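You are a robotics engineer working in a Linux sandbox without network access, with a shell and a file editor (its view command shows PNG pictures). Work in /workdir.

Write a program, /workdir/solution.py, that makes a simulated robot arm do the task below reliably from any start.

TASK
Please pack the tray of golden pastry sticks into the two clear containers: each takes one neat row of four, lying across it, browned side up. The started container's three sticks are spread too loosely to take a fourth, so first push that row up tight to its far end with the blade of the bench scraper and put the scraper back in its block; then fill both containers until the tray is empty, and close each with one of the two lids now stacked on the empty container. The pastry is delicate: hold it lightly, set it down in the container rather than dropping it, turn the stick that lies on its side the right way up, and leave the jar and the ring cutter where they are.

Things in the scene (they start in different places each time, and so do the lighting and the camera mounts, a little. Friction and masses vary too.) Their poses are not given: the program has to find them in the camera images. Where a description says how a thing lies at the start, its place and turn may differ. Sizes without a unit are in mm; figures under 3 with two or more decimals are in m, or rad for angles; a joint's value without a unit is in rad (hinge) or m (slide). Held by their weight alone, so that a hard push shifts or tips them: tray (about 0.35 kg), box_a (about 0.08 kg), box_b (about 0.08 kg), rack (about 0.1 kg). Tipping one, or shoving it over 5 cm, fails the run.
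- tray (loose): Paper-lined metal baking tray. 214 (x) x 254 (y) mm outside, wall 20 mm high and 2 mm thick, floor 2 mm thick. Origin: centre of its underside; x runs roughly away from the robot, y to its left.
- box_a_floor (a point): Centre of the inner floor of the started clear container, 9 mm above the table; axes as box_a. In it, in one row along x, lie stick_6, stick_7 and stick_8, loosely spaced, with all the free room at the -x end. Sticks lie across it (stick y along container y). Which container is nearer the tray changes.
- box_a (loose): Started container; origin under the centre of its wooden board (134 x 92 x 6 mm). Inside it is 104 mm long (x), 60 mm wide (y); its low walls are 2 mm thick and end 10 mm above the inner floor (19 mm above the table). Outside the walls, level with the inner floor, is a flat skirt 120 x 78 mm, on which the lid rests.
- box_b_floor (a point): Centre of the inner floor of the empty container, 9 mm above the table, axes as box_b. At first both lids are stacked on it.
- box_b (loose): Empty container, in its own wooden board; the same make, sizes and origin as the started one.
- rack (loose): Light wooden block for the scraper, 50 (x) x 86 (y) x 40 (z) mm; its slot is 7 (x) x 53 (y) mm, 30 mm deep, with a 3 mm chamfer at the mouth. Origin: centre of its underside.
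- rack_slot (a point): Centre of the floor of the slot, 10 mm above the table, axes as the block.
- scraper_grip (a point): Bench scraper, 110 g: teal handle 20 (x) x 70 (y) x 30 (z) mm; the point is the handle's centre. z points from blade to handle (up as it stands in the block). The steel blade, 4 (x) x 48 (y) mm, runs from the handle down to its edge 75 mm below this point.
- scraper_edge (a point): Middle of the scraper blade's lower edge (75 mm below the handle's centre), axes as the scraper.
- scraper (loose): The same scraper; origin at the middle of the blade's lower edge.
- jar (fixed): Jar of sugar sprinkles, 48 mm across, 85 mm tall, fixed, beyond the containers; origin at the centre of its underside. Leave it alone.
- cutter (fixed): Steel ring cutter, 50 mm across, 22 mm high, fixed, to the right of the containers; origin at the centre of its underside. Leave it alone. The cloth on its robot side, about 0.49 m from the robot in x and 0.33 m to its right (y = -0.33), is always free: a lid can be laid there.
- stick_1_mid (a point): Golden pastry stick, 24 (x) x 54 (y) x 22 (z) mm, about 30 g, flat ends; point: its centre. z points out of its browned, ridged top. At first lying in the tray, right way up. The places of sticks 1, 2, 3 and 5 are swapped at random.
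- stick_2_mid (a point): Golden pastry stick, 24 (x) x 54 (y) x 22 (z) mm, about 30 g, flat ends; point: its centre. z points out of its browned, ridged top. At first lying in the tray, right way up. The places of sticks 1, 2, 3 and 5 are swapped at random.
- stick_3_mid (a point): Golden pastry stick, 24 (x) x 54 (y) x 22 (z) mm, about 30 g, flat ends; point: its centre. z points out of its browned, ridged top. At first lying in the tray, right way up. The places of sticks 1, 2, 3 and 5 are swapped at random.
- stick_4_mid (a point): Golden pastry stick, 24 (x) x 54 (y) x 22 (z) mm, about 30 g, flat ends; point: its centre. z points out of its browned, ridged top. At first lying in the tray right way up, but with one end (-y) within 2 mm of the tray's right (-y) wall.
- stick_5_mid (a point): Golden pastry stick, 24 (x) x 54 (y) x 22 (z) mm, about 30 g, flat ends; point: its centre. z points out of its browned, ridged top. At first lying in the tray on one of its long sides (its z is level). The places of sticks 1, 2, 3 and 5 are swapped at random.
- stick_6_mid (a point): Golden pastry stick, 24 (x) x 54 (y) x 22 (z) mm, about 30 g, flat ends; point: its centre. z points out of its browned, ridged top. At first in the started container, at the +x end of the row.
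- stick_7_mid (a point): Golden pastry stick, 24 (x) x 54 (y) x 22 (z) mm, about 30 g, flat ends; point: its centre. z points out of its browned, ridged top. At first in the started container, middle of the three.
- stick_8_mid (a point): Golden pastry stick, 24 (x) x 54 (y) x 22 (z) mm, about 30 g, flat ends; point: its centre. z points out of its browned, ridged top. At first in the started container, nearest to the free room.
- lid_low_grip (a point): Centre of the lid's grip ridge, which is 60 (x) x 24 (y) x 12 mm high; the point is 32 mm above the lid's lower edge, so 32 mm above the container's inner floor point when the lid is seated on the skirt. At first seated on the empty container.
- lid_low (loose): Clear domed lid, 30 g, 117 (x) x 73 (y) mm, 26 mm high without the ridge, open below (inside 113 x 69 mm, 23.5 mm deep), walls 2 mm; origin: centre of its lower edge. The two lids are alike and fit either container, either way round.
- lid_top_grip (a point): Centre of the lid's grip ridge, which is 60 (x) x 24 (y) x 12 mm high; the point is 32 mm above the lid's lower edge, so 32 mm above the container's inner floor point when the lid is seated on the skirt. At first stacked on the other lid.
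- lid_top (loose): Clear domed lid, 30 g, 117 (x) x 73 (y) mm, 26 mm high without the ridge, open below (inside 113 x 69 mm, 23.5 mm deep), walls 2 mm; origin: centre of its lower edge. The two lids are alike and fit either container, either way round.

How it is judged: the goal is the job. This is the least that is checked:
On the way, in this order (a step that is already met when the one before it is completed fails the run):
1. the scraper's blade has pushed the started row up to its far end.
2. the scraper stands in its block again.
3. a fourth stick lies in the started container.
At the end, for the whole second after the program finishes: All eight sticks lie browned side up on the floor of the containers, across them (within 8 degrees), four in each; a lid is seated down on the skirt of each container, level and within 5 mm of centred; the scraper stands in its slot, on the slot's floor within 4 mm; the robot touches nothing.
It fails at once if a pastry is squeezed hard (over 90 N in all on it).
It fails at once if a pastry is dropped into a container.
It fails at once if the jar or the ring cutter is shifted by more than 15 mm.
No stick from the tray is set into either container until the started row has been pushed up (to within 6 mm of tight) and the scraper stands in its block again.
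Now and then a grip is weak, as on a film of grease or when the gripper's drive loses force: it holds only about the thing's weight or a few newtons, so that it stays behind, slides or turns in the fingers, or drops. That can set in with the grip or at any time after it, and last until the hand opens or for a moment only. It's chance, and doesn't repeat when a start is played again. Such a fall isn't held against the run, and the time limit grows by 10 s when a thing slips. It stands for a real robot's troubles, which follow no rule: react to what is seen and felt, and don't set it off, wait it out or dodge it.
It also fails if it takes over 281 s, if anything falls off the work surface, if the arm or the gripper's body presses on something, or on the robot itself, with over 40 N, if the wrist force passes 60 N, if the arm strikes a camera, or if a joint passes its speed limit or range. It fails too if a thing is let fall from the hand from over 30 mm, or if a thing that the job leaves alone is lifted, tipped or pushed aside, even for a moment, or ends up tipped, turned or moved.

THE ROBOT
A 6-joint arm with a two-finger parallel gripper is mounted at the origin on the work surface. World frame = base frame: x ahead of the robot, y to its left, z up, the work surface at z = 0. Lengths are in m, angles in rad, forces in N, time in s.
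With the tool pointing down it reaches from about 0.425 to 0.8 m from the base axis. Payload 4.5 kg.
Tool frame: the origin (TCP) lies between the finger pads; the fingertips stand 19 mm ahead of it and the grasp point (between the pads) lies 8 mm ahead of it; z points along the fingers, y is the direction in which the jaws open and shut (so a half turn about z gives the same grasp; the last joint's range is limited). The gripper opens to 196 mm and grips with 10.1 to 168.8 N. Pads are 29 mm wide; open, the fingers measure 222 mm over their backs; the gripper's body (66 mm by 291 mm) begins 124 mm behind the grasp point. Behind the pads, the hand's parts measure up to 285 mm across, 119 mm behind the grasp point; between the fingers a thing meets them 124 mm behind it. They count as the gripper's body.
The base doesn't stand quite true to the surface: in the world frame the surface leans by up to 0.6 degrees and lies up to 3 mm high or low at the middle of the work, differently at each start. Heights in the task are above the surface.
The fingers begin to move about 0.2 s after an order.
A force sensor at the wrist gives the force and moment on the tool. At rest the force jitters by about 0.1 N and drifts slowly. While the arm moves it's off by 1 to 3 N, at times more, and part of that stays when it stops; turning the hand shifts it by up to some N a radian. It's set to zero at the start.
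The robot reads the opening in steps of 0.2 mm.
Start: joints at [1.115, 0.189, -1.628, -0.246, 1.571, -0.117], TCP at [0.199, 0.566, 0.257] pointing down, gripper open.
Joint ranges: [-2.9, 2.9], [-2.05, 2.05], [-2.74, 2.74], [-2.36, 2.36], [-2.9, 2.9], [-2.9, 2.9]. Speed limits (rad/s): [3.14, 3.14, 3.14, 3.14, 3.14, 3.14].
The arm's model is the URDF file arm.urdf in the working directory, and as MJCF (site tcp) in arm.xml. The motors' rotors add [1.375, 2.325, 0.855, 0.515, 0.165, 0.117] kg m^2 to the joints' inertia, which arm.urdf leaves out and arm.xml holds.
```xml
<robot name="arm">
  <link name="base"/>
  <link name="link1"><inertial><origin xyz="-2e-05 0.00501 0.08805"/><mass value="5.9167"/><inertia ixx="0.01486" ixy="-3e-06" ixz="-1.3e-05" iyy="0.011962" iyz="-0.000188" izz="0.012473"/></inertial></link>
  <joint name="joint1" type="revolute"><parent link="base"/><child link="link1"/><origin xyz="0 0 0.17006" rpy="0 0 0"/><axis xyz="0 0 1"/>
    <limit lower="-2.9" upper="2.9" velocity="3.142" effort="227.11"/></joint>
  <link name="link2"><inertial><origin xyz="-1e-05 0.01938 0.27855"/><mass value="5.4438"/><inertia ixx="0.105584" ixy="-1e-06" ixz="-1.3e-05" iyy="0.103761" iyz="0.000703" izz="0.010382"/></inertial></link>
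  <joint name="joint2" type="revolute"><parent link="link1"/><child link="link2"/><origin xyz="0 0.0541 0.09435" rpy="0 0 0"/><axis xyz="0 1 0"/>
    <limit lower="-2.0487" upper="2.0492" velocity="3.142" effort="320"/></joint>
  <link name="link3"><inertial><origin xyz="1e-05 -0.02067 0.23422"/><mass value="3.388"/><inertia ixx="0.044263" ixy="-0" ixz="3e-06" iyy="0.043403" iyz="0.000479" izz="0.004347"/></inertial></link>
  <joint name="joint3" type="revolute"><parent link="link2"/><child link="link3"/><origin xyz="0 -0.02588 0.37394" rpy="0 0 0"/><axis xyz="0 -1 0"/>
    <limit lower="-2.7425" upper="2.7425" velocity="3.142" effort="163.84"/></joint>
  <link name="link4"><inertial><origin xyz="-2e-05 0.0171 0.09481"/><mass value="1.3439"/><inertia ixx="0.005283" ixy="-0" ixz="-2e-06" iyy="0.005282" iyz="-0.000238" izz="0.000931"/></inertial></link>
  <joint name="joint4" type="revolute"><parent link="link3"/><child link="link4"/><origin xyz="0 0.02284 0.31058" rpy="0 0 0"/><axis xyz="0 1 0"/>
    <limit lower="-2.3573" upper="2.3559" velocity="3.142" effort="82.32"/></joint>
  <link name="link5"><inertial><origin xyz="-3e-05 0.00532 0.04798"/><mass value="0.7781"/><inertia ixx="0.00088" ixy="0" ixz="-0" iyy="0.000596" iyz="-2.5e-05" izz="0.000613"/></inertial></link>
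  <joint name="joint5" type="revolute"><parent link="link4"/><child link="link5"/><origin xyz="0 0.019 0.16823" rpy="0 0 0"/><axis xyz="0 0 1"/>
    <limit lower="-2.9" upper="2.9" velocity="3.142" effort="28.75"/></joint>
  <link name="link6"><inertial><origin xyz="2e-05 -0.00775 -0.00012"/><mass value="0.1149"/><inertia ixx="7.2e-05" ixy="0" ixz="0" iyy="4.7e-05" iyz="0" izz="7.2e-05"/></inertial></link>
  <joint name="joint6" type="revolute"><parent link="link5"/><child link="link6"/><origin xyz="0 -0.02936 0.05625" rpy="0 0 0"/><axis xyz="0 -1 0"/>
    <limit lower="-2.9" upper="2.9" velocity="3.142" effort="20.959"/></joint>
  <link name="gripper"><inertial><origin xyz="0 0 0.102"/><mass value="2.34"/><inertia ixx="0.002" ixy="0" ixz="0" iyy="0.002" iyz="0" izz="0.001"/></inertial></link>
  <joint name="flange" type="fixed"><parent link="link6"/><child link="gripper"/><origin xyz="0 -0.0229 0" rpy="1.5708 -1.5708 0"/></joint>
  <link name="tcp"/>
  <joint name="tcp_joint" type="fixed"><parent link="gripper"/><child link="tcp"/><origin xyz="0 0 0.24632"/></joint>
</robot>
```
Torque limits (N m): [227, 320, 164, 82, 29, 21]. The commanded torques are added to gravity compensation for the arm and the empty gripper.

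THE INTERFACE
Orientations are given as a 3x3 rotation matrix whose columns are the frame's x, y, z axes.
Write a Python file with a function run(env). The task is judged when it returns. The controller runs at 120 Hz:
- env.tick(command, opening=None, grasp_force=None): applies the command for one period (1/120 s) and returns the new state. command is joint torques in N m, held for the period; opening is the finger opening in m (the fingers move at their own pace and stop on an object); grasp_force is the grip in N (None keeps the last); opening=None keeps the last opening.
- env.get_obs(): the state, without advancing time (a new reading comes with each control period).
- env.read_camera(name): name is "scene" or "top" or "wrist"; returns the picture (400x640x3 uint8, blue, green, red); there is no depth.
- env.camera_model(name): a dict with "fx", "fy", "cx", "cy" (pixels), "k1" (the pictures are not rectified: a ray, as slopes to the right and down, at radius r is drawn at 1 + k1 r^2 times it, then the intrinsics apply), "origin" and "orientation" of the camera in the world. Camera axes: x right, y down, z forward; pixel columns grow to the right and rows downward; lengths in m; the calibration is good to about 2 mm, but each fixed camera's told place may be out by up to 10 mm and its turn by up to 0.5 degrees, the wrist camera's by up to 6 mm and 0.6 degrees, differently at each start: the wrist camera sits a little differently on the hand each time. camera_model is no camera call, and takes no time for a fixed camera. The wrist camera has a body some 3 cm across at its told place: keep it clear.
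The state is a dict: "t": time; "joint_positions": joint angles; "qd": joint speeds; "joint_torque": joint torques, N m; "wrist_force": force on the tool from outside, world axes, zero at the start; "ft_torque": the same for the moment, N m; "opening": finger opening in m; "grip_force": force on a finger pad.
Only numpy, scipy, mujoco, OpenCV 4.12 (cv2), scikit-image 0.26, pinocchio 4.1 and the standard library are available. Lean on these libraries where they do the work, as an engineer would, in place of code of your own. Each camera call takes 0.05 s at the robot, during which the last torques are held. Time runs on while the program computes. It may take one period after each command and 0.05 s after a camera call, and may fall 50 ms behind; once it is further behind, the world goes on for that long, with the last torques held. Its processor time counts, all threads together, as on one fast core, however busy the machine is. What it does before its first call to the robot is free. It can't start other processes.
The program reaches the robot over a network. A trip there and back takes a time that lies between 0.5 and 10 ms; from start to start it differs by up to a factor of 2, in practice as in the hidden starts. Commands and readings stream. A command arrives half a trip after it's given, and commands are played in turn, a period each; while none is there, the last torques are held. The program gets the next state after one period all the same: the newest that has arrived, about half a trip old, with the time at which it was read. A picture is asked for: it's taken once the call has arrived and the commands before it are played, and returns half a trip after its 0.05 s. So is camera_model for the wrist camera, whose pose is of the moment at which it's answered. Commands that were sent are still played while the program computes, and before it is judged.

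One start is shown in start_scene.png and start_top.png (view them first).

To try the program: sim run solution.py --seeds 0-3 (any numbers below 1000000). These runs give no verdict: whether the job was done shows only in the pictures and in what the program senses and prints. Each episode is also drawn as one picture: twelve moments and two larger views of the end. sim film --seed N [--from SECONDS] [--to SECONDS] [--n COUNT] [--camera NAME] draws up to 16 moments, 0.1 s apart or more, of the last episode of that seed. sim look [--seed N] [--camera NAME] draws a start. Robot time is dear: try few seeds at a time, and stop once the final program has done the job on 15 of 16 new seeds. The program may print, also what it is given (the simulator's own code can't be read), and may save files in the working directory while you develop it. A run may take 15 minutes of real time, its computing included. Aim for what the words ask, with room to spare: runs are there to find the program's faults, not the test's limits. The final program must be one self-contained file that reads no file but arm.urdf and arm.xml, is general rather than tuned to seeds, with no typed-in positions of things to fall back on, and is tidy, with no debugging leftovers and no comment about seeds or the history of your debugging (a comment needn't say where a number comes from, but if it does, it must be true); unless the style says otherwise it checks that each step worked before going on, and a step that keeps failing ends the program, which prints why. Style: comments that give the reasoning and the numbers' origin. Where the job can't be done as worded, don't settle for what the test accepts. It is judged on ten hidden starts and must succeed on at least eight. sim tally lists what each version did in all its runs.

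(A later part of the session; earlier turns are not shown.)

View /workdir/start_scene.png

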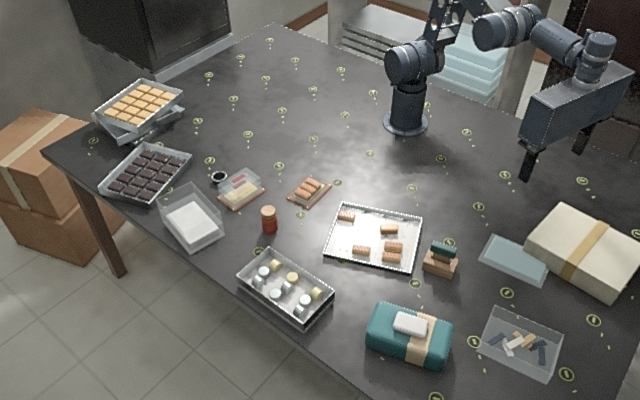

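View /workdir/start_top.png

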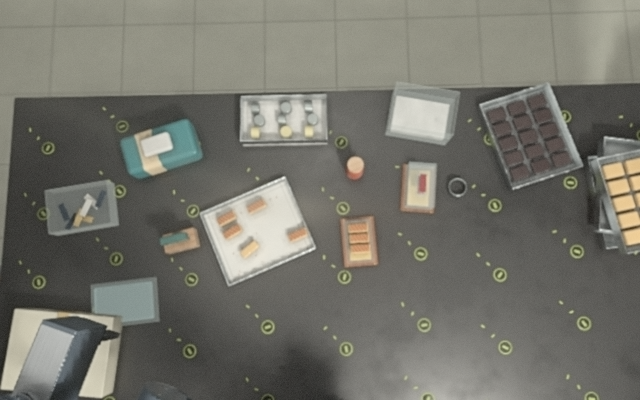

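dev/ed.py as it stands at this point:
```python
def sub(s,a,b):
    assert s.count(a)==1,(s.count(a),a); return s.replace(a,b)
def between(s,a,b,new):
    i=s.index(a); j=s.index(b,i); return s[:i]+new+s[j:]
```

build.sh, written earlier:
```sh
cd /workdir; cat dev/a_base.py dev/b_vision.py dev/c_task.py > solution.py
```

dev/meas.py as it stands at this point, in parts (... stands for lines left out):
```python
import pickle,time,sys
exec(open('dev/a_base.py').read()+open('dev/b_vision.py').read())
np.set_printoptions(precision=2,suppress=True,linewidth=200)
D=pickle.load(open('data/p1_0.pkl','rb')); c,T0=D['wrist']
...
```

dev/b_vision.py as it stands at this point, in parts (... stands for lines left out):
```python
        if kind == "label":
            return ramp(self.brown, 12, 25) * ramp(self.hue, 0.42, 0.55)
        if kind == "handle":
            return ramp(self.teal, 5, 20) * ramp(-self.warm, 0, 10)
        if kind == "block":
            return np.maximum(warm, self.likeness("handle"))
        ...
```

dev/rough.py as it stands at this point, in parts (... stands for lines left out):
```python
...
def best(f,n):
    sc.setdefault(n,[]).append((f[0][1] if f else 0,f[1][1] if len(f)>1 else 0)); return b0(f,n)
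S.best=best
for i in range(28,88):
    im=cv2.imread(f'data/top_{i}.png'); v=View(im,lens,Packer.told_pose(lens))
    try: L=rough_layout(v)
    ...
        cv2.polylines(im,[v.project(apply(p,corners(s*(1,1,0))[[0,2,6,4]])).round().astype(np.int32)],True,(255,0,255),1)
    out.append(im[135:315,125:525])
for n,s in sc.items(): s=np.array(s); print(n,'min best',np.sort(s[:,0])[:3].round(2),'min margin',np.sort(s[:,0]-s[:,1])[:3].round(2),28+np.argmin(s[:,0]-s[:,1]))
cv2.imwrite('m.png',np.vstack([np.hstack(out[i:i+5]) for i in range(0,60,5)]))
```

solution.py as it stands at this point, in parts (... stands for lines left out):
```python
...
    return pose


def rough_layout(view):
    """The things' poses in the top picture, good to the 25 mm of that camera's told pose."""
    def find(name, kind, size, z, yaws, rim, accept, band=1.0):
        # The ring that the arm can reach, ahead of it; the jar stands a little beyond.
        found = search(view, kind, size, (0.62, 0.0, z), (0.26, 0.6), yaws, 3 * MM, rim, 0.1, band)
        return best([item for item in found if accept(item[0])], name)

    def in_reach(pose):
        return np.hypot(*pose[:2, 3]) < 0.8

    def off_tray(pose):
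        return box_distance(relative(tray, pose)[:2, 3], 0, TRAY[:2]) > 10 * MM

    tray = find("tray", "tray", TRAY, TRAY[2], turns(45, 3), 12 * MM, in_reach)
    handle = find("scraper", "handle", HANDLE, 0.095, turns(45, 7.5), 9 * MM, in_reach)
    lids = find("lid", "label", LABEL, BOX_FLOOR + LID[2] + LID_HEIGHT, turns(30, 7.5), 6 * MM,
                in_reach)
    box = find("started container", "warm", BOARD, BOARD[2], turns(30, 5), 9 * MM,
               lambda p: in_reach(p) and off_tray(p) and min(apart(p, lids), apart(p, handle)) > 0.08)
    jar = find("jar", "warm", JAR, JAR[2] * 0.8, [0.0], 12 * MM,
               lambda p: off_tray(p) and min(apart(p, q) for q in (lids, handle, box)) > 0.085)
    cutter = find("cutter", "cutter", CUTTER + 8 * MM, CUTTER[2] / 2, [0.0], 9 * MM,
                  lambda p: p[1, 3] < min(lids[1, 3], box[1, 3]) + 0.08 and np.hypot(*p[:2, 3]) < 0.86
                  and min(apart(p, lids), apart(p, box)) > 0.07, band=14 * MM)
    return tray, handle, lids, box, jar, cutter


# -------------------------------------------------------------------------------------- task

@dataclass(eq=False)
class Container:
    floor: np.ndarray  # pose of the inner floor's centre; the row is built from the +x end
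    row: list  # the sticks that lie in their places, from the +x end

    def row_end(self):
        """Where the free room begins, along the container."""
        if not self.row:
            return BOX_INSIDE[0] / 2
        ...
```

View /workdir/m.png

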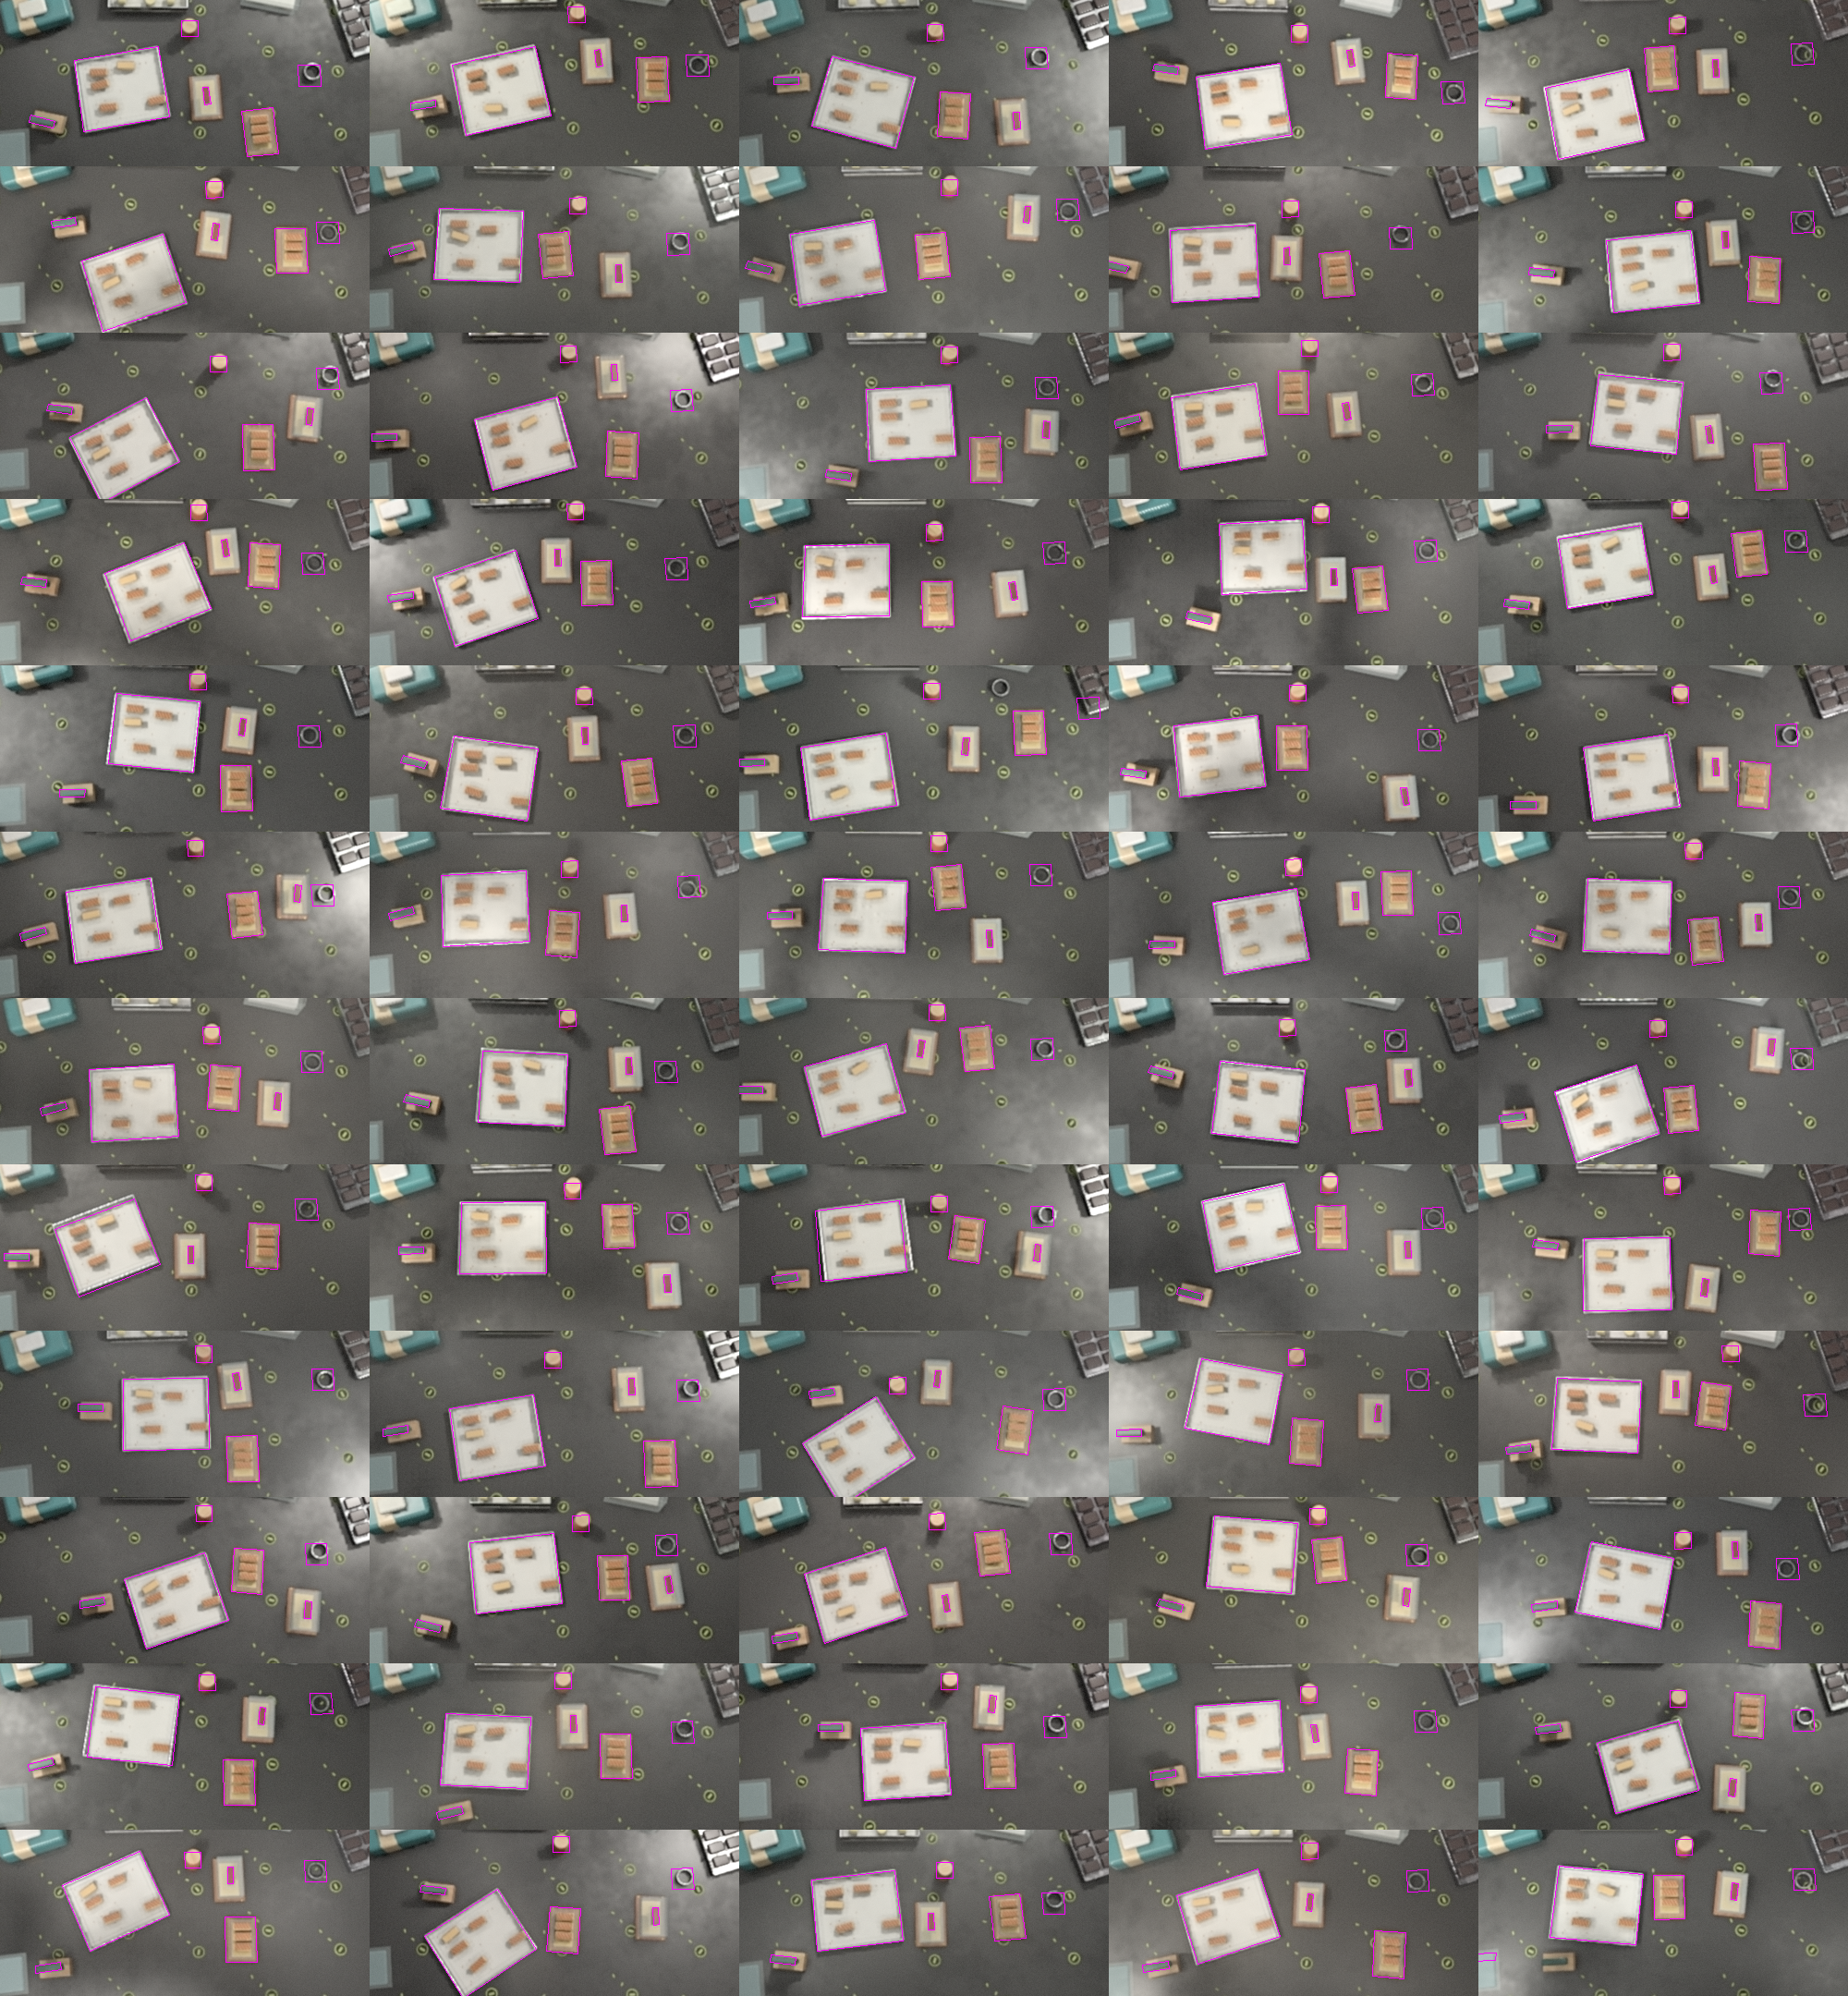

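```bash
cd /workdir; python3 - <<'EOF'
import sys; sys.path.insert(0,'dev')
from ed import *
c=open('dev/c_task.py').read()
c=between(c,"def rough_layout(","# -------------------------------------------------------------------------------------- task",'''def rough_layout(view):
    """Poses of tray, handle, upper lid, started container, jar and cutter in the top picture.

    That camera's told pose can put them all some 25 mm out.
    """
    def find(name, kind, size, z, yaws, rim, accept, reach=0.8, band=1.0):
        # The strip of table ahead of the robot that it can reach, and a little beyond.
        found = search(view, kind, size, (0.62, 0.0, z), (0.26, 0.6), yaws, 3 * MM, rim, 0.08, band)
        return best([(pose, score) for pose, score in found
                     if np.hypot(*pose[:2, 3]) < reach and accept(pose)], name)

    def clear_of(*others):
        """Off the tray, and too far from the other things to be a part of one."""
        return lambda pose: (box_distance(relative(tray, pose)[:2, 3], 0, TRAY[:2]) > 10 * MM
                             and all(apart(pose, other) > 0.075 for other in others))

    def over_wood(pose):
        """Other things are teal too, but only the handle has its block below it."""
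        block = shell(at_height(pose, RACK[2]), RACK_TOP)
        return view.sample(view.likeness("warm"), view.project(block)).mean() > 0.15

    tray = find("tray", "tray", TRAY, TRAY[2], turns(45, 3), 12 * MM, lambda pose: True)
    handle = find("scraper", "handle", HANDLE, SLOT_FLOOR + BLADE[2] + HANDLE[2] / 3,
                  turns(45, 7.5), 9 * MM, over_wood)
    lid = find("lid", "label", LABEL, BOX_FLOOR + LID[2] + LID_HEIGHT, turns(30, 7.5), 6 * MM,
               clear_of(handle))
    box = find("started container", "warm", BOARD, BOARD[2], turns(30, 5), 9 * MM,
               clear_of(handle, lid))
    jar = find("jar", "warm", JAR, 0.8 * JAR[2], [0.0], 12 * MM, clear_of(handle, lid, box), 0.86)
    cutter = find("cutter", "cutter", CUTTER + 8 * MM, CUTTER[2] / 2, [0.0], 9 * MM,
                  lambda pose: pose[1, 3] < jar[1, 3] and clear_of(lid, box, jar)(pose),
                  0.86, 14 * MM)
    return tray, handle, lid, box, jar, cutter


''')
open('dev/c_task.py','w').write(c)
b=open('dev/b_vision.py').read()
b=sub(b,"ramp(self.teal, 5, 20) * ramp(-self.warm, 0, 10)","ramp(self.teal, 3, 16) * ramp(-self.warm, -6, 4)")
open('dev/b_vision.py','w').write(b)
r=open('dev/rough.py').read()
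r=r.replace("range(28,88)","range(4,88)").replace("28+np","4+np").replace("out[i:i+5]) for i in range(0,60,5)","out[i:i+6]) for i in range(0,84,6)")
open('dev/rough.py','w').write(r)
EOF
sh dev/build.sh; python3 dev/rough.py
```

View /workdir/m.png

```bash
cd /workdir; sed -n '/def inspect/,/def free_spot/p' dev/c_task.py
```

```text
tray min best [0.5  0.51 0.53] min margin [0.23 0.25 0.25] 47
scraper min best [0.43 0.49 0.49] min margin [0.43 0.49 0.49] 87
lid min best [0.48 0.53 0.56] min margin [0.38 0.41 0.43] 39
started container min best [0.6  0.64 0.66] min margin [0.35 0.41 0.42] 57
jar min best [0.65 0.65 0.66] min margin [0.47 0.65 0.65] 57
cutter min best [0.36 0.36 0.39] min margin [0.09 0.09 0.1 ] 82
```

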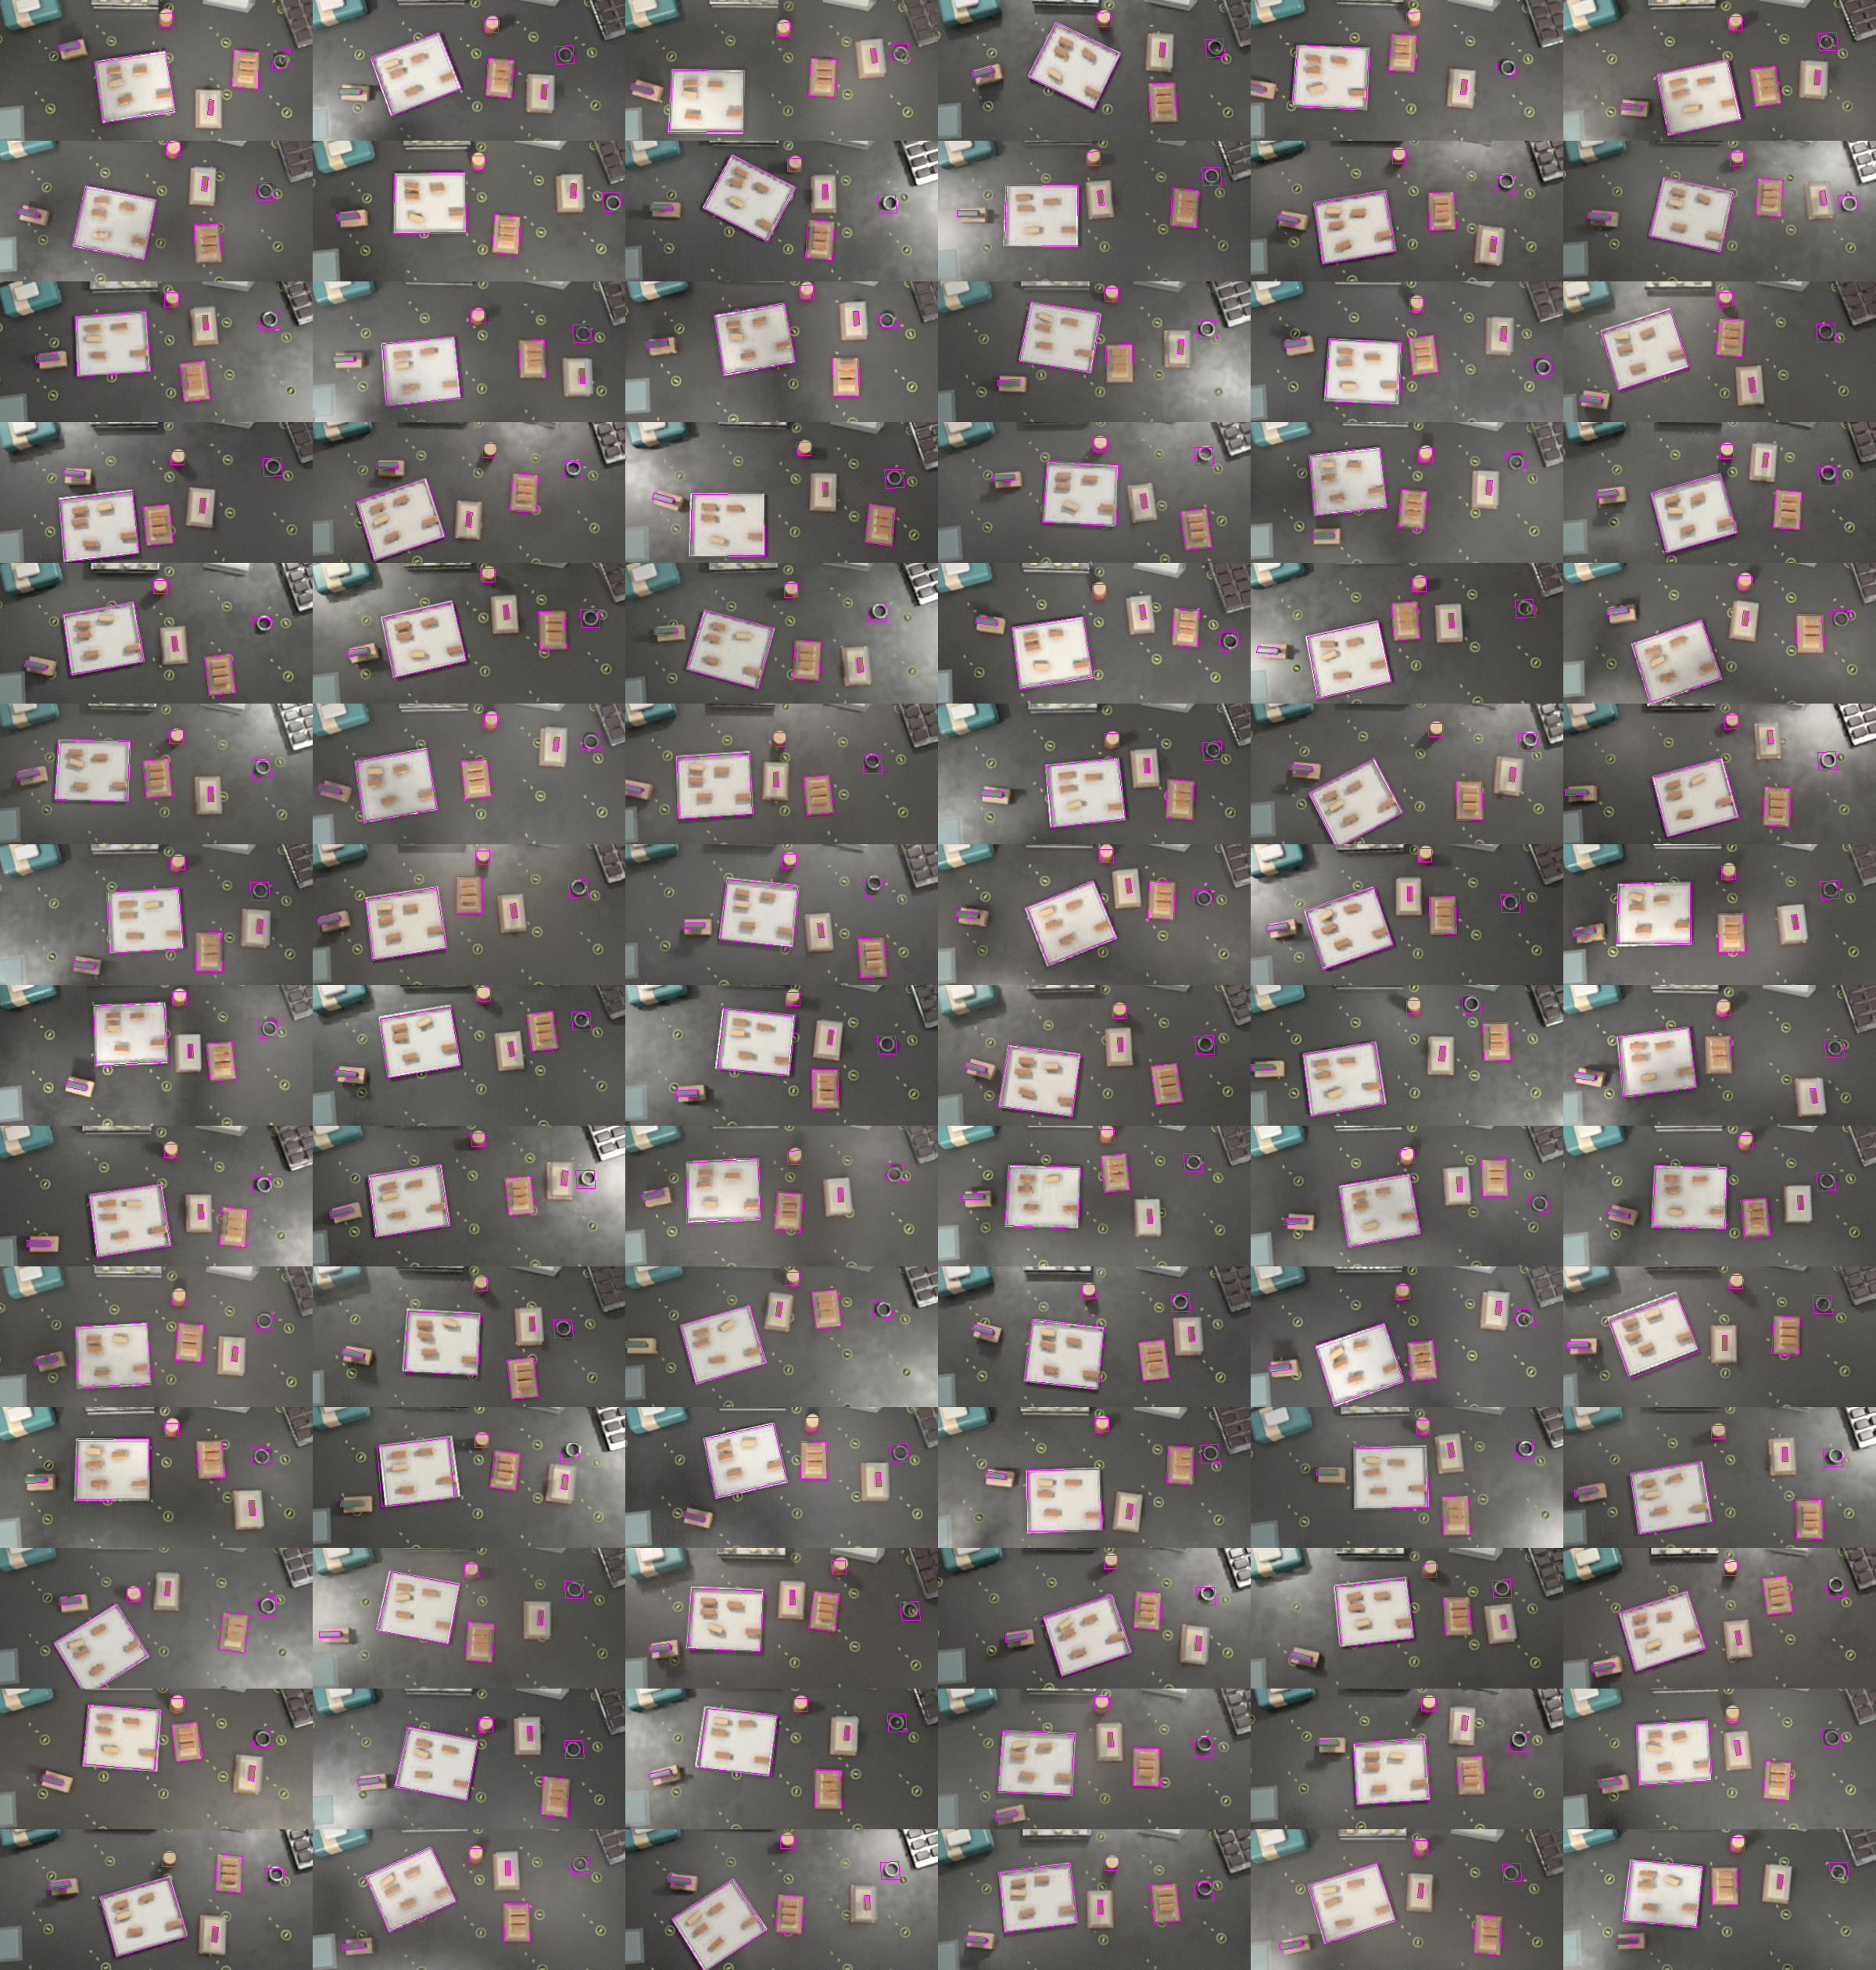

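```text
    def inspect(self, box):
        """Measure a container, and the sticks that lie browned side up within its walls."""
        view = self.look_from(box.floor[:2, 3], opening=OPEN)
        found = search(view, "warm", BOARD, (*box.floor[:2, 3], BOARD[2]), 30 * MM,
                       turns(12, 3, yaw_of(box.floor)), 2 * MM, 5 * MM, 0.3)
        board = refine(view, "warm", best(found, "container"), BOARD_TOP, "container")
        box.floor = at_height(board, BOX_FLOOR)
        box.row = []
        sticks = find_sticks(view, box.floor[:2, 3], (55 * MM, 20 * MM), BOX_FLOOR,
                             turns(15, 5, yaw_of(box.floor)), ["crust"])
        for stick in sorted(sticks, key=lambda s: -relative(box.floor, s.face)[0, 3]):
            place = relative(box.floor, stick.face)
            # 1 mm is allowed for the measurement; no stick fits between the walls at 21 degrees.
            within = np.abs(place[:2, 3]) < (BOX_INSIDE - STICK[:2]) / 2 + 1 * MM
            if within.all() and abs(yaw_of(place)) < np.radians(21):
                box.row.append(stick)

    # ---- keeping clear

    def obstacles(self, ignore=None):
        """Points on everything that stands on the table near the work."""
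        self.arm.idle()  # all planning starts here
        parts = [shell(at_height(self.tray, TRAY[2] / 2), TRAY - (3 * MM, 3 * MM, 0), top=False),
                 shell(self.jar, JAR + (20 * MM, 20 * MM, 0), step=10 * MM),
                 shell(self.cutter, CUTTER + (20 * MM, 20 * MM, 0), step=10 * MM),
                 shell(self.rack, RACK, step=8 * MM)]
        if self.handle is not None:
            parts.append(shell(self.handle, HANDLE, step=8 * MM))
            parts.append(shell(self.handle @ shift(z=-BLADE[2] / 2), BLADE, step=8 * MM))
        for lid in self.lids:
            if lid is not None:
                parts.append(shell(lid @ shift(z=-RIDGE[2] / 2), RIDGE))
                parts.append(shell(lid @ shift(z=-RIDGE[2] - LID[2] / 2), LID, step=8 * MM))
        for box in (self.started, self.empty):
            wall = BOX_RIM - BOX_FLOOR
            parts.append(shell(box.floor @ shift(z=wall / 2), (*BOX_INSIDE + 2 * MM, wall), False))
            parts.append(shell(box.floor @ shift(z=-wall / 2), (*BOARD[:2], wall), step=10 * MM))
        parts += [shell(stick.centre, stick.size)
                  for stick in self.loose + self.started.row + self.empty.row if stick is not ignore]
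        return np.vstack(parts)

    def clearance(self, tool, opening, points):
        """Least distance from the fingers, and 10 mm less from the bulkier parts, to the points.

        The space between the fingers counts too: what stands in it would be pinched.
        """
        local = apply(np.linalg.inv(tool), points)
        body = box_distance(local, (0, 0, -0.23), (0.066, 0.291, 0.238)).min()
        camera = box_distance(local, self.mount[:3, 3], (0.04, 0.04, 0.04)).min()
        fingers = box_distance(local, (0, 0, TIP - 0.07), (PAD, opening + 2 * FINGER, 0.14))
        return min(fingers.min(), body - 10 * MM, camera - 10 * MM)

    def fits(self, tool, opening, points, margin=2.5 * MM):
        """Whether the hand can be at a pose, clear of the points and of the floor."""
        tips = apply(tool, corners(np.array([PAD, opening + 2 * FINGER, 0])) + (0, 0, TIP))
        above = at_height(tool, max(tool[2, 3] + 45 * MM, self.SLANT + 10 * MM))
        # Slanted further, the body and the camera would come down among things that are not mapped.
        return (lean_of(tool) < np.radians(52) and tips[:, 2].min() > TRAY_FLOOR + 1 * MM
                and self.clearance(tool, opening, points) > margin
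                and self.arm.can_follow(tool, above, upright(above)))

    def bare_spots(self, size, near):
        """Places on the table that a thing of this size fits with 22 mm to spare, nearest first."""
        points = self.obstacles()[:, :2]
        # Further out than this stand other things, which are not mapped.
        spots = [np.array([x, y]) for x in np.arange(0.33, 0.64, 0.02)
                 for y in np.arange(-0.47, 0.34, 0.02) if 0.45 < np.hypot(x, y) < 0.72]
        return (spot for spot in sorted(spots, key=lambda s: np.linalg.norm(s - near))
                if box_distance(points, spot, size).min() > 22 * MM)

    def cross(self, goal, opening=None):
        """Up and across to above the goal, no higher than need be, so that a slip is a short fall."""
        arm = self.arm
        radius, hang = max(opening or 0, arm.obs["opening"]) / 2 + FINGER + PAD / 2, TIP
        if self.load is not None:
            radius, hang = max(radius, self.load.radius), self.load.hang
        start = arm.pose
        points, way = self.obstacles(), goal[:2, 3] - start[:2, 3]
        along = np.clip((points[:, :2] - start[:2, 3]) @ way / (way @ way + 1e-12), 0, 1)
        near = np.linalg.norm(points[:, :2] - start[:2, 3] - along[:, None] * way, axis=1)
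        height = points[near < radius + 12 * MM, 2].max(initial=STICK[0]) + hang + 12 * MM
        # The arm reaches less far with the hand slanted, so it travels with it upright.
        if lean_of(start) > 0.1:
            arm.rise(max(self.SLANT, min(height, start[2, 3] + 30 * MM)), 0.15)
            arm.move(upright(at_height(arm.pose, max(height, arm.pose[2, 3]))))
        arm.rise(height, 0.15)
        if opening is not None:
            arm.opening = opening
        if lean_of(goal) > 0.1:
            arm.move(upright(at_height(goal, max(height, goal[2, 3], self.SLANT))))
            height = self.SLANT if self.load is None else max(height, self.SLANT)
        arm.move(at_height(goal, max(height, goal[2, 3])))
        if opening is not None:
            arm.set_fingers(opening)

    def travel(self, goal, opening=None):
        self.cross(goal, opening)
        self.arm.move(goal, 0.12)

    # ---- holding

    def approach(self, tool, opening):
        """Bring the open fingers down around a thing; slowly where they could meet it."""
        self.travel(shift(z=30 * MM) @ tool, opening)
        self.arm.move(tool, 0.04)

    def take(self, thing, width, force, radius, hang):
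        """Close the fingers, which centres the thing between them and squares it to them."""
        self.arm.wait(0.1)
        self.arm.grip(width, force)
        offset = relative(self.arm.measured, thing)
        offset[1, 3] = 0
        self.load = Load(offset, radius, hang)

    def lift(self, height, has_slid=lambda: False):
        """Raise what was gripped; if the grip is felt or seen to give way, put it back."""
        start = self.arm.pose[2, 3]
        self.arm.rise(start + height, 0.045)
        if self.arm.faltered or has_slid():
            self.arm.touch_down(start)
            self.let_go()
            raise Retry("the grip is weak")

    def tool_for(self, thing):
        """The tool pose that puts the held thing at a pose."""
        return thing @ np.linalg.inv(self.load.offset)

    def creep(self, patch, name):
        """How far the held thing has moved along the pads, the one way that it easily can."""
        view = self.picture()
        held = view.tool @ self.load.offset
        seen = refine(view, "brown", held, patch, name,
                      freedom=(5 * MM, 2 * MM, 1 * MM, 0, 0.05, 0.05))
        return relative(held, seen)[0, 3]

    def lower(self, thing, beyond=5 * MM):
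        """Lower the held thing towards a pose until it is borne; returns how far short it stops."""
        height = self.tool_for(thing)[2, 3]
        return self.arm.touch_down(height - beyond) - height

    def set_down(self, thing, allowed):
        """Lower the held thing into its place; if it stops too short, something is in the way.

        In a greasy grip it slides up the pads unfelt. So the hand goes on for only 1.8 mm: more
        than the error in height, less than the fingertips' clearance over wall or dome.
        """
        short = self.lower(thing, 1.8 * MM)
        if short > allowed:
            raise Retry("it met something %.1f mm too high" % (short / MM))

    def let_go(self, spread=8 * MM):
        self.load = None
        self.arm.release(self.arm.obs["opening"] + spread)
        self.arm.rise(self.arm.pose[2, 3] + 28 * MM, 0.06)

    # ---- the scraper

    def find_rack(self):
        view = self.look_from(self.rack[:2, 3], yaw=np.pi / 2)
        found = search(view, "block", RACK, (*self.rack[:2, 3], RACK[2]), 50 * MM,
                       turns(21, 3, yaw_of(self.rack)), least=0.2)
        top = refine(view, "warm", best(found, "block"), RACK_TOP, "block")
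        self.rack = at_height(top, RACK[2] / 2)
        return view

    def scraper_stands(self):
        """Measure the block, and the handle above it; whether the scraper stands in the slot."""
        view = self.find_rack()
        standing = at_height(self.rack, SLOT_FLOOR + BLADE[2])
        # Leaning in the slot moves the handle by up to 9 mm. At another height it would not fit.
        for pose, _ in search(view, "handle", HANDLE_SEEN, standing[:3, 3] + (0, 0, 0.01), 12 * MM,
                              turns(6, 3, yaw_of(standing)))[:1]:
            handle, quality = fit([view], "teal", at_height(pose, standing[2, 3]), HANDLE_SEEN)
            if quality > 0.6:
                self.handle = handle
                return True
        return False

    def slide(self):
        """How far the upright scraper has slid down in the fingers, to about 5 mm.

        It is read from where the teal of the handle's top fades at its outer end. Over the rounded
        edge that happens as if the top were 10 mm lower, as seen in pictures without a slide.
        """
        handle = self.load.offset @ shift(z=BLADE[2] + HANDLE[2] / 2)
        if abs(handle[1, 0]) < 0.9:
            return 0.0  # held by its ends, after a fall
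        view = self.picture()
        slides = np.arange(-25, 55) * MM
        edge = [[(HANDLE_SEEN[1] / 2, y * MM, handle[2, 3] + 10 * MM + slide) for y in (-4, 0, 4)]
                for slide in slides]
        teal = view.sample(view.teal, view.project(apply(view.tool, np.array(edge)))).mean(1)
        return np.max(slides[teal >= 0.8 * teal.max()], initial=0.0)

    def take_scraper(self):
        # The scraper can lean in its slot. Closing above the slot stands it up without dragging
        # the block. The fingertips go 8 mm past the handle, so that a slide does not end the grip.
        along = relative(self.rack, self.handle)[1, 3]
        handle = at_height(self.rack @ shift(y=along), SLOT_FLOOR + BLADE[2])
        reach = HANDLE[2] + 8 * MM
        tool = handle @ hand((0, 0, HANDLE[2] / 2 + TIP - reach), np.pi / 2)
        self.travel(shift(z=reach + 15 * MM) @ tool, HANDLE[0] + 26 * MM)
        self.arm.move(tool, 0.045)
        # It is carried high enough to pass even when it has slid to the fingertips.
        self.take(handle @ shift(z=-BLADE[2]), HANDLE[0], self.SCRAPER_FORCE, 40 * MM,
                  TIP + BLADE[2] + HANDLE[2] / 2 - 5 * MM)
        self.lift(25 * MM, lambda: self.slide() > 10 * MM)  # the blade is still in the slot
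        self.handle = None

    def push_row(self):
        """Put the blade down in the free room and move it to where the tight row begins."""
        box = self.started
        self.stow_scraper()  # which measures it, if it stands there
        self.take_scraper()
        entry = box.floor @ shift(x=(box.row_end() - BOX_INSIDE[0] / 2) / 2)
        self.cross(self.tool_for(entry))
        slide = self.slide()
        self.arm.move(self.tool_for(entry @ shift(z=30 * MM + slide)), 0.1)
        self.arm.move(self.tool_for(entry @ shift(z=12 * MM + slide)), 0.04)
        self.set_down(entry, 9 * MM + slide)
        height = self.arm.pose[2, 3] + 2 * MM
        self.arm.rise(height, 0.02)
        # The container slides at a force too small to feel, so the push is by distance.
        end = BOX_INSIDE[0] / 2 - 3 * STICK[0] - BLADE[0] / 2 + 0.5 * MM
        for x in (end, end - 4 * MM):
            self.arm.move(at_height(self.tool_for(box.floor @ shift(x=x)), height), 0.015)
            self.arm.wait(0.1)
        self.arm.rise(height + 25 * MM, 0.06)

    def insert_scraper(self):
        """Feel for the slot, in the direction in which the blade can swing between the pads."""
        slot = at_height(self.rack, SLOT_FLOOR)
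        self.cross(self.tool_for(slot @ shift(z=45 * MM)))
        slide = self.slide()
        swing = self.tool_for(slot)[:2, 0] / np.linalg.norm(self.tool_for(slot)[:2, 0])
        for aside in (0, 6, -6, 12, -12):  # the chamfer catches a blade that is 4 mm out
            aim = shift(*swing * aside * MM) @ slot
            above = self.tool_for(aim @ shift(z=40 * MM + slide))
            self.arm.move(above, 0.06)
            if self.lower(aim) < 15 * MM + slide:  # the block's top would stop it 30 mm short
                self.handle = at_height(self.rack, SLOT_FLOOR + BLADE[2])
                return self.let_go(20 * MM)
            self.arm.rise(above[2, 3], 0.04)
        raise Retry("the blade does not find the slot")

    def find_fallen_scraper(self):
        """The pose of the handle, wherever the scraper lies."""
        places = [pose for pose in (self.handle, self.arm.lost_at, self.rack) if pose is not None]
        self.handle = None
        for place in places:
            view = self.look_from(place[:2, 3], self.OVERVIEW, opening=OPEN)
            for pose, _ in search(view, "handle", HANDLE + (6 * MM, 0, 0), (*place[:2, 3], 0.03),
                                  (0.14, 0.2), turns(90, 7.5), 2 * MM, 8 * MM)[:1]:
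                views = self.look_twice(pose[:2, 3]) + [self.look_aside(pose[:2, 3], -1)]
                found = search(views[0], "handle", HANDLE + (6 * MM, 0, 0), pose[:3, 3], 30 * MM,
                               turns(90, 5), rim=8 * MM)
                return locate_scraper(views, best(found, "fallen scraper"))
        raise Retry("the fallen scraper is not to be seen")

    def end_grips(self, handle, slants, points, shifts=(0,), margin=2 * MM):
        """Grips on the handle's ends that fit, in its frame, each with the opening to come in with.

        They lean by some degrees from its top towards its +x, and are shifted by some mm along its z.
        """
        for spread, along, slant, up, turn in itertools.product((18, 8), shifts, slants, (0, 4, 8),
                                                                (0, np.pi)):
            # The fingertips go 4 mm past the centre, and are raised as the ground demands.
            grip = (hand((up * MM, 0, along * MM), 0, np.radians(slant))
                    @ frame((0, 0, 4 * MM - TIP), turn))
            if self.fits(handle @ grip, HANDLE[1] + spread * MM, points, margin):
                yield grip, HANDLE[1] + spread * MM

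    def righting_grip(self, handle, points, margin=2 * MM):
        """A grip that also fits with the scraper standing in the block, either way round."""
        standing = at_height(self.rack, SLOT_FLOOR + BLADE[2])
        for grip, opening in self.end_grips(handle, (0, 20, 45, 35), points, margin=margin):
            for turn in (frame((0, 0, 0), 0), frame((0, 0, 0), np.pi)):
                if self.fits(standing @ turn @ grip, opening, points):
                    return grip, opening, turn
        return None

    def pick_up_scraper(self):
        """Grip a fallen scraper so that it can be stood up; failing that, lay it where it can."""
        handle = self.find_fallen_scraper()
        points = self.obstacles()
        self.handle = handle

        def take(grip, opening, turn):
            self.approach(handle @ grip, opening)
            self.take(handle @ turn @ shift(z=-BLADE[2]), HANDLE[1], self.SCRAPER_FORCE, 0.09,
                      TIP + BLADE[2] + 10 * MM)
            self.lift(20 * MM)
            self.handle = None

        way = self.righting_grip(handle, points)
        if way is not None:
            return take(*way)
        for grip, opening in itertools.islice(
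                self.end_grips(handle, (90, 70, 110, 50), points, (0, -10, 10, -18, 18)), 4):
            for spot in itertools.islice(self.bare_spots((0.11, 0.11), handle[:2, 3]), 0, 40, 8):
                for yaw in np.arange(-4, 4) * np.pi / 4:
                    # Lying flat, with the middle of its length on the spot.
                    flat = resting_scraper(spot - 30 * MM * np.array([np.cos(yaw), np.sin(yaw)]), yaw, 0)
                    if self.fits(flat @ grip, opening, points) and self.righting_grip(flat, points, 5 * MM):
                        take(grip, opening, np.eye(4))
                        self.travel(self.tool_for(shift(z=20 * MM) @ flat @ shift(z=-BLADE[2])))
                        self.lower(flat @ shift(z=-BLADE[2]))
                        self.handle = flat
                        return self.let_go(16 * MM)
        raise Retry("the fallen scraper cannot be gripped")

    def stow_scraper(self):
        """Get the scraper into its block, from the hand or from wherever it has fallen."""
        if self.load is not None and self.wary:
            self.find_rack()
        for _ in range(5):
            if self.load is not None:
                self.insert_scraper()
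            laid_flat = self.handle is not None and self.handle[2, 3] < RACK[2]
            if not laid_flat and self.scraper_stands():
                return
            self.pick_up_scraper()
        raise Retry("the scraper does not stay in its block")

    def measure_started_row(self):
        self.inspect(self.started)
        if len(self.started.row) != 3:
            raise Retry("%d sticks are seen in it instead of 3" % len(self.started.row))

    def tighten_row(self):
        for _ in range(5):
            self.attempt("measuring the started row", self.measure_started_row)
            if self.started.slack() < 2.5 * MM:
                return self.say("the row is %.1f mm from tight, the scraper stands in its block"
                                % (self.started.slack() / MM))
            try:
                self.push_row()
            except Retry as trouble:
                self.note("pushing the row up", trouble)
                self.back_off()
            self.attempt("stowing the scraper", self.stow_scraper)
        raise Failed("the started row stays loose")

    # ---- the sticks

    def grips(self, stick):
        """Upright grips on a stick, best first: (tool in the face's frame, width, opening)."""
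        width, length, _ = stick.size
        for depth, spread in ((14 * MM, 14 * MM), (9 * MM, 8 * MM)):
            ways = [((x * MM, 0), 0, length) for x in (0, -4, 4, -9, 9)]
            ways += [((0, y * MM), np.pi / 2, width) for y in (0, -10, 10, -20, 20)]
            for place, turn, across in ways:
                yaw = fold(yaw_of(stick.face) + turn) - yaw_of(stick.face)
                yield hand((*place, TIP - depth), yaw), across, across + spread

    def take_stick(self, stick, tool, width, opening):
        self.approach(tool, opening)
        self.take(stick.face, width, self.STICK_FORCE, 35 * MM, TIP + 14 * MM)
        self.lift(12 * MM)
        for sticks in (self.loose, self.started.row, self.empty.row):
            if stick in sticks:
                sticks.remove(stick)

    def free_spot(self, stick, kind, suits):
```

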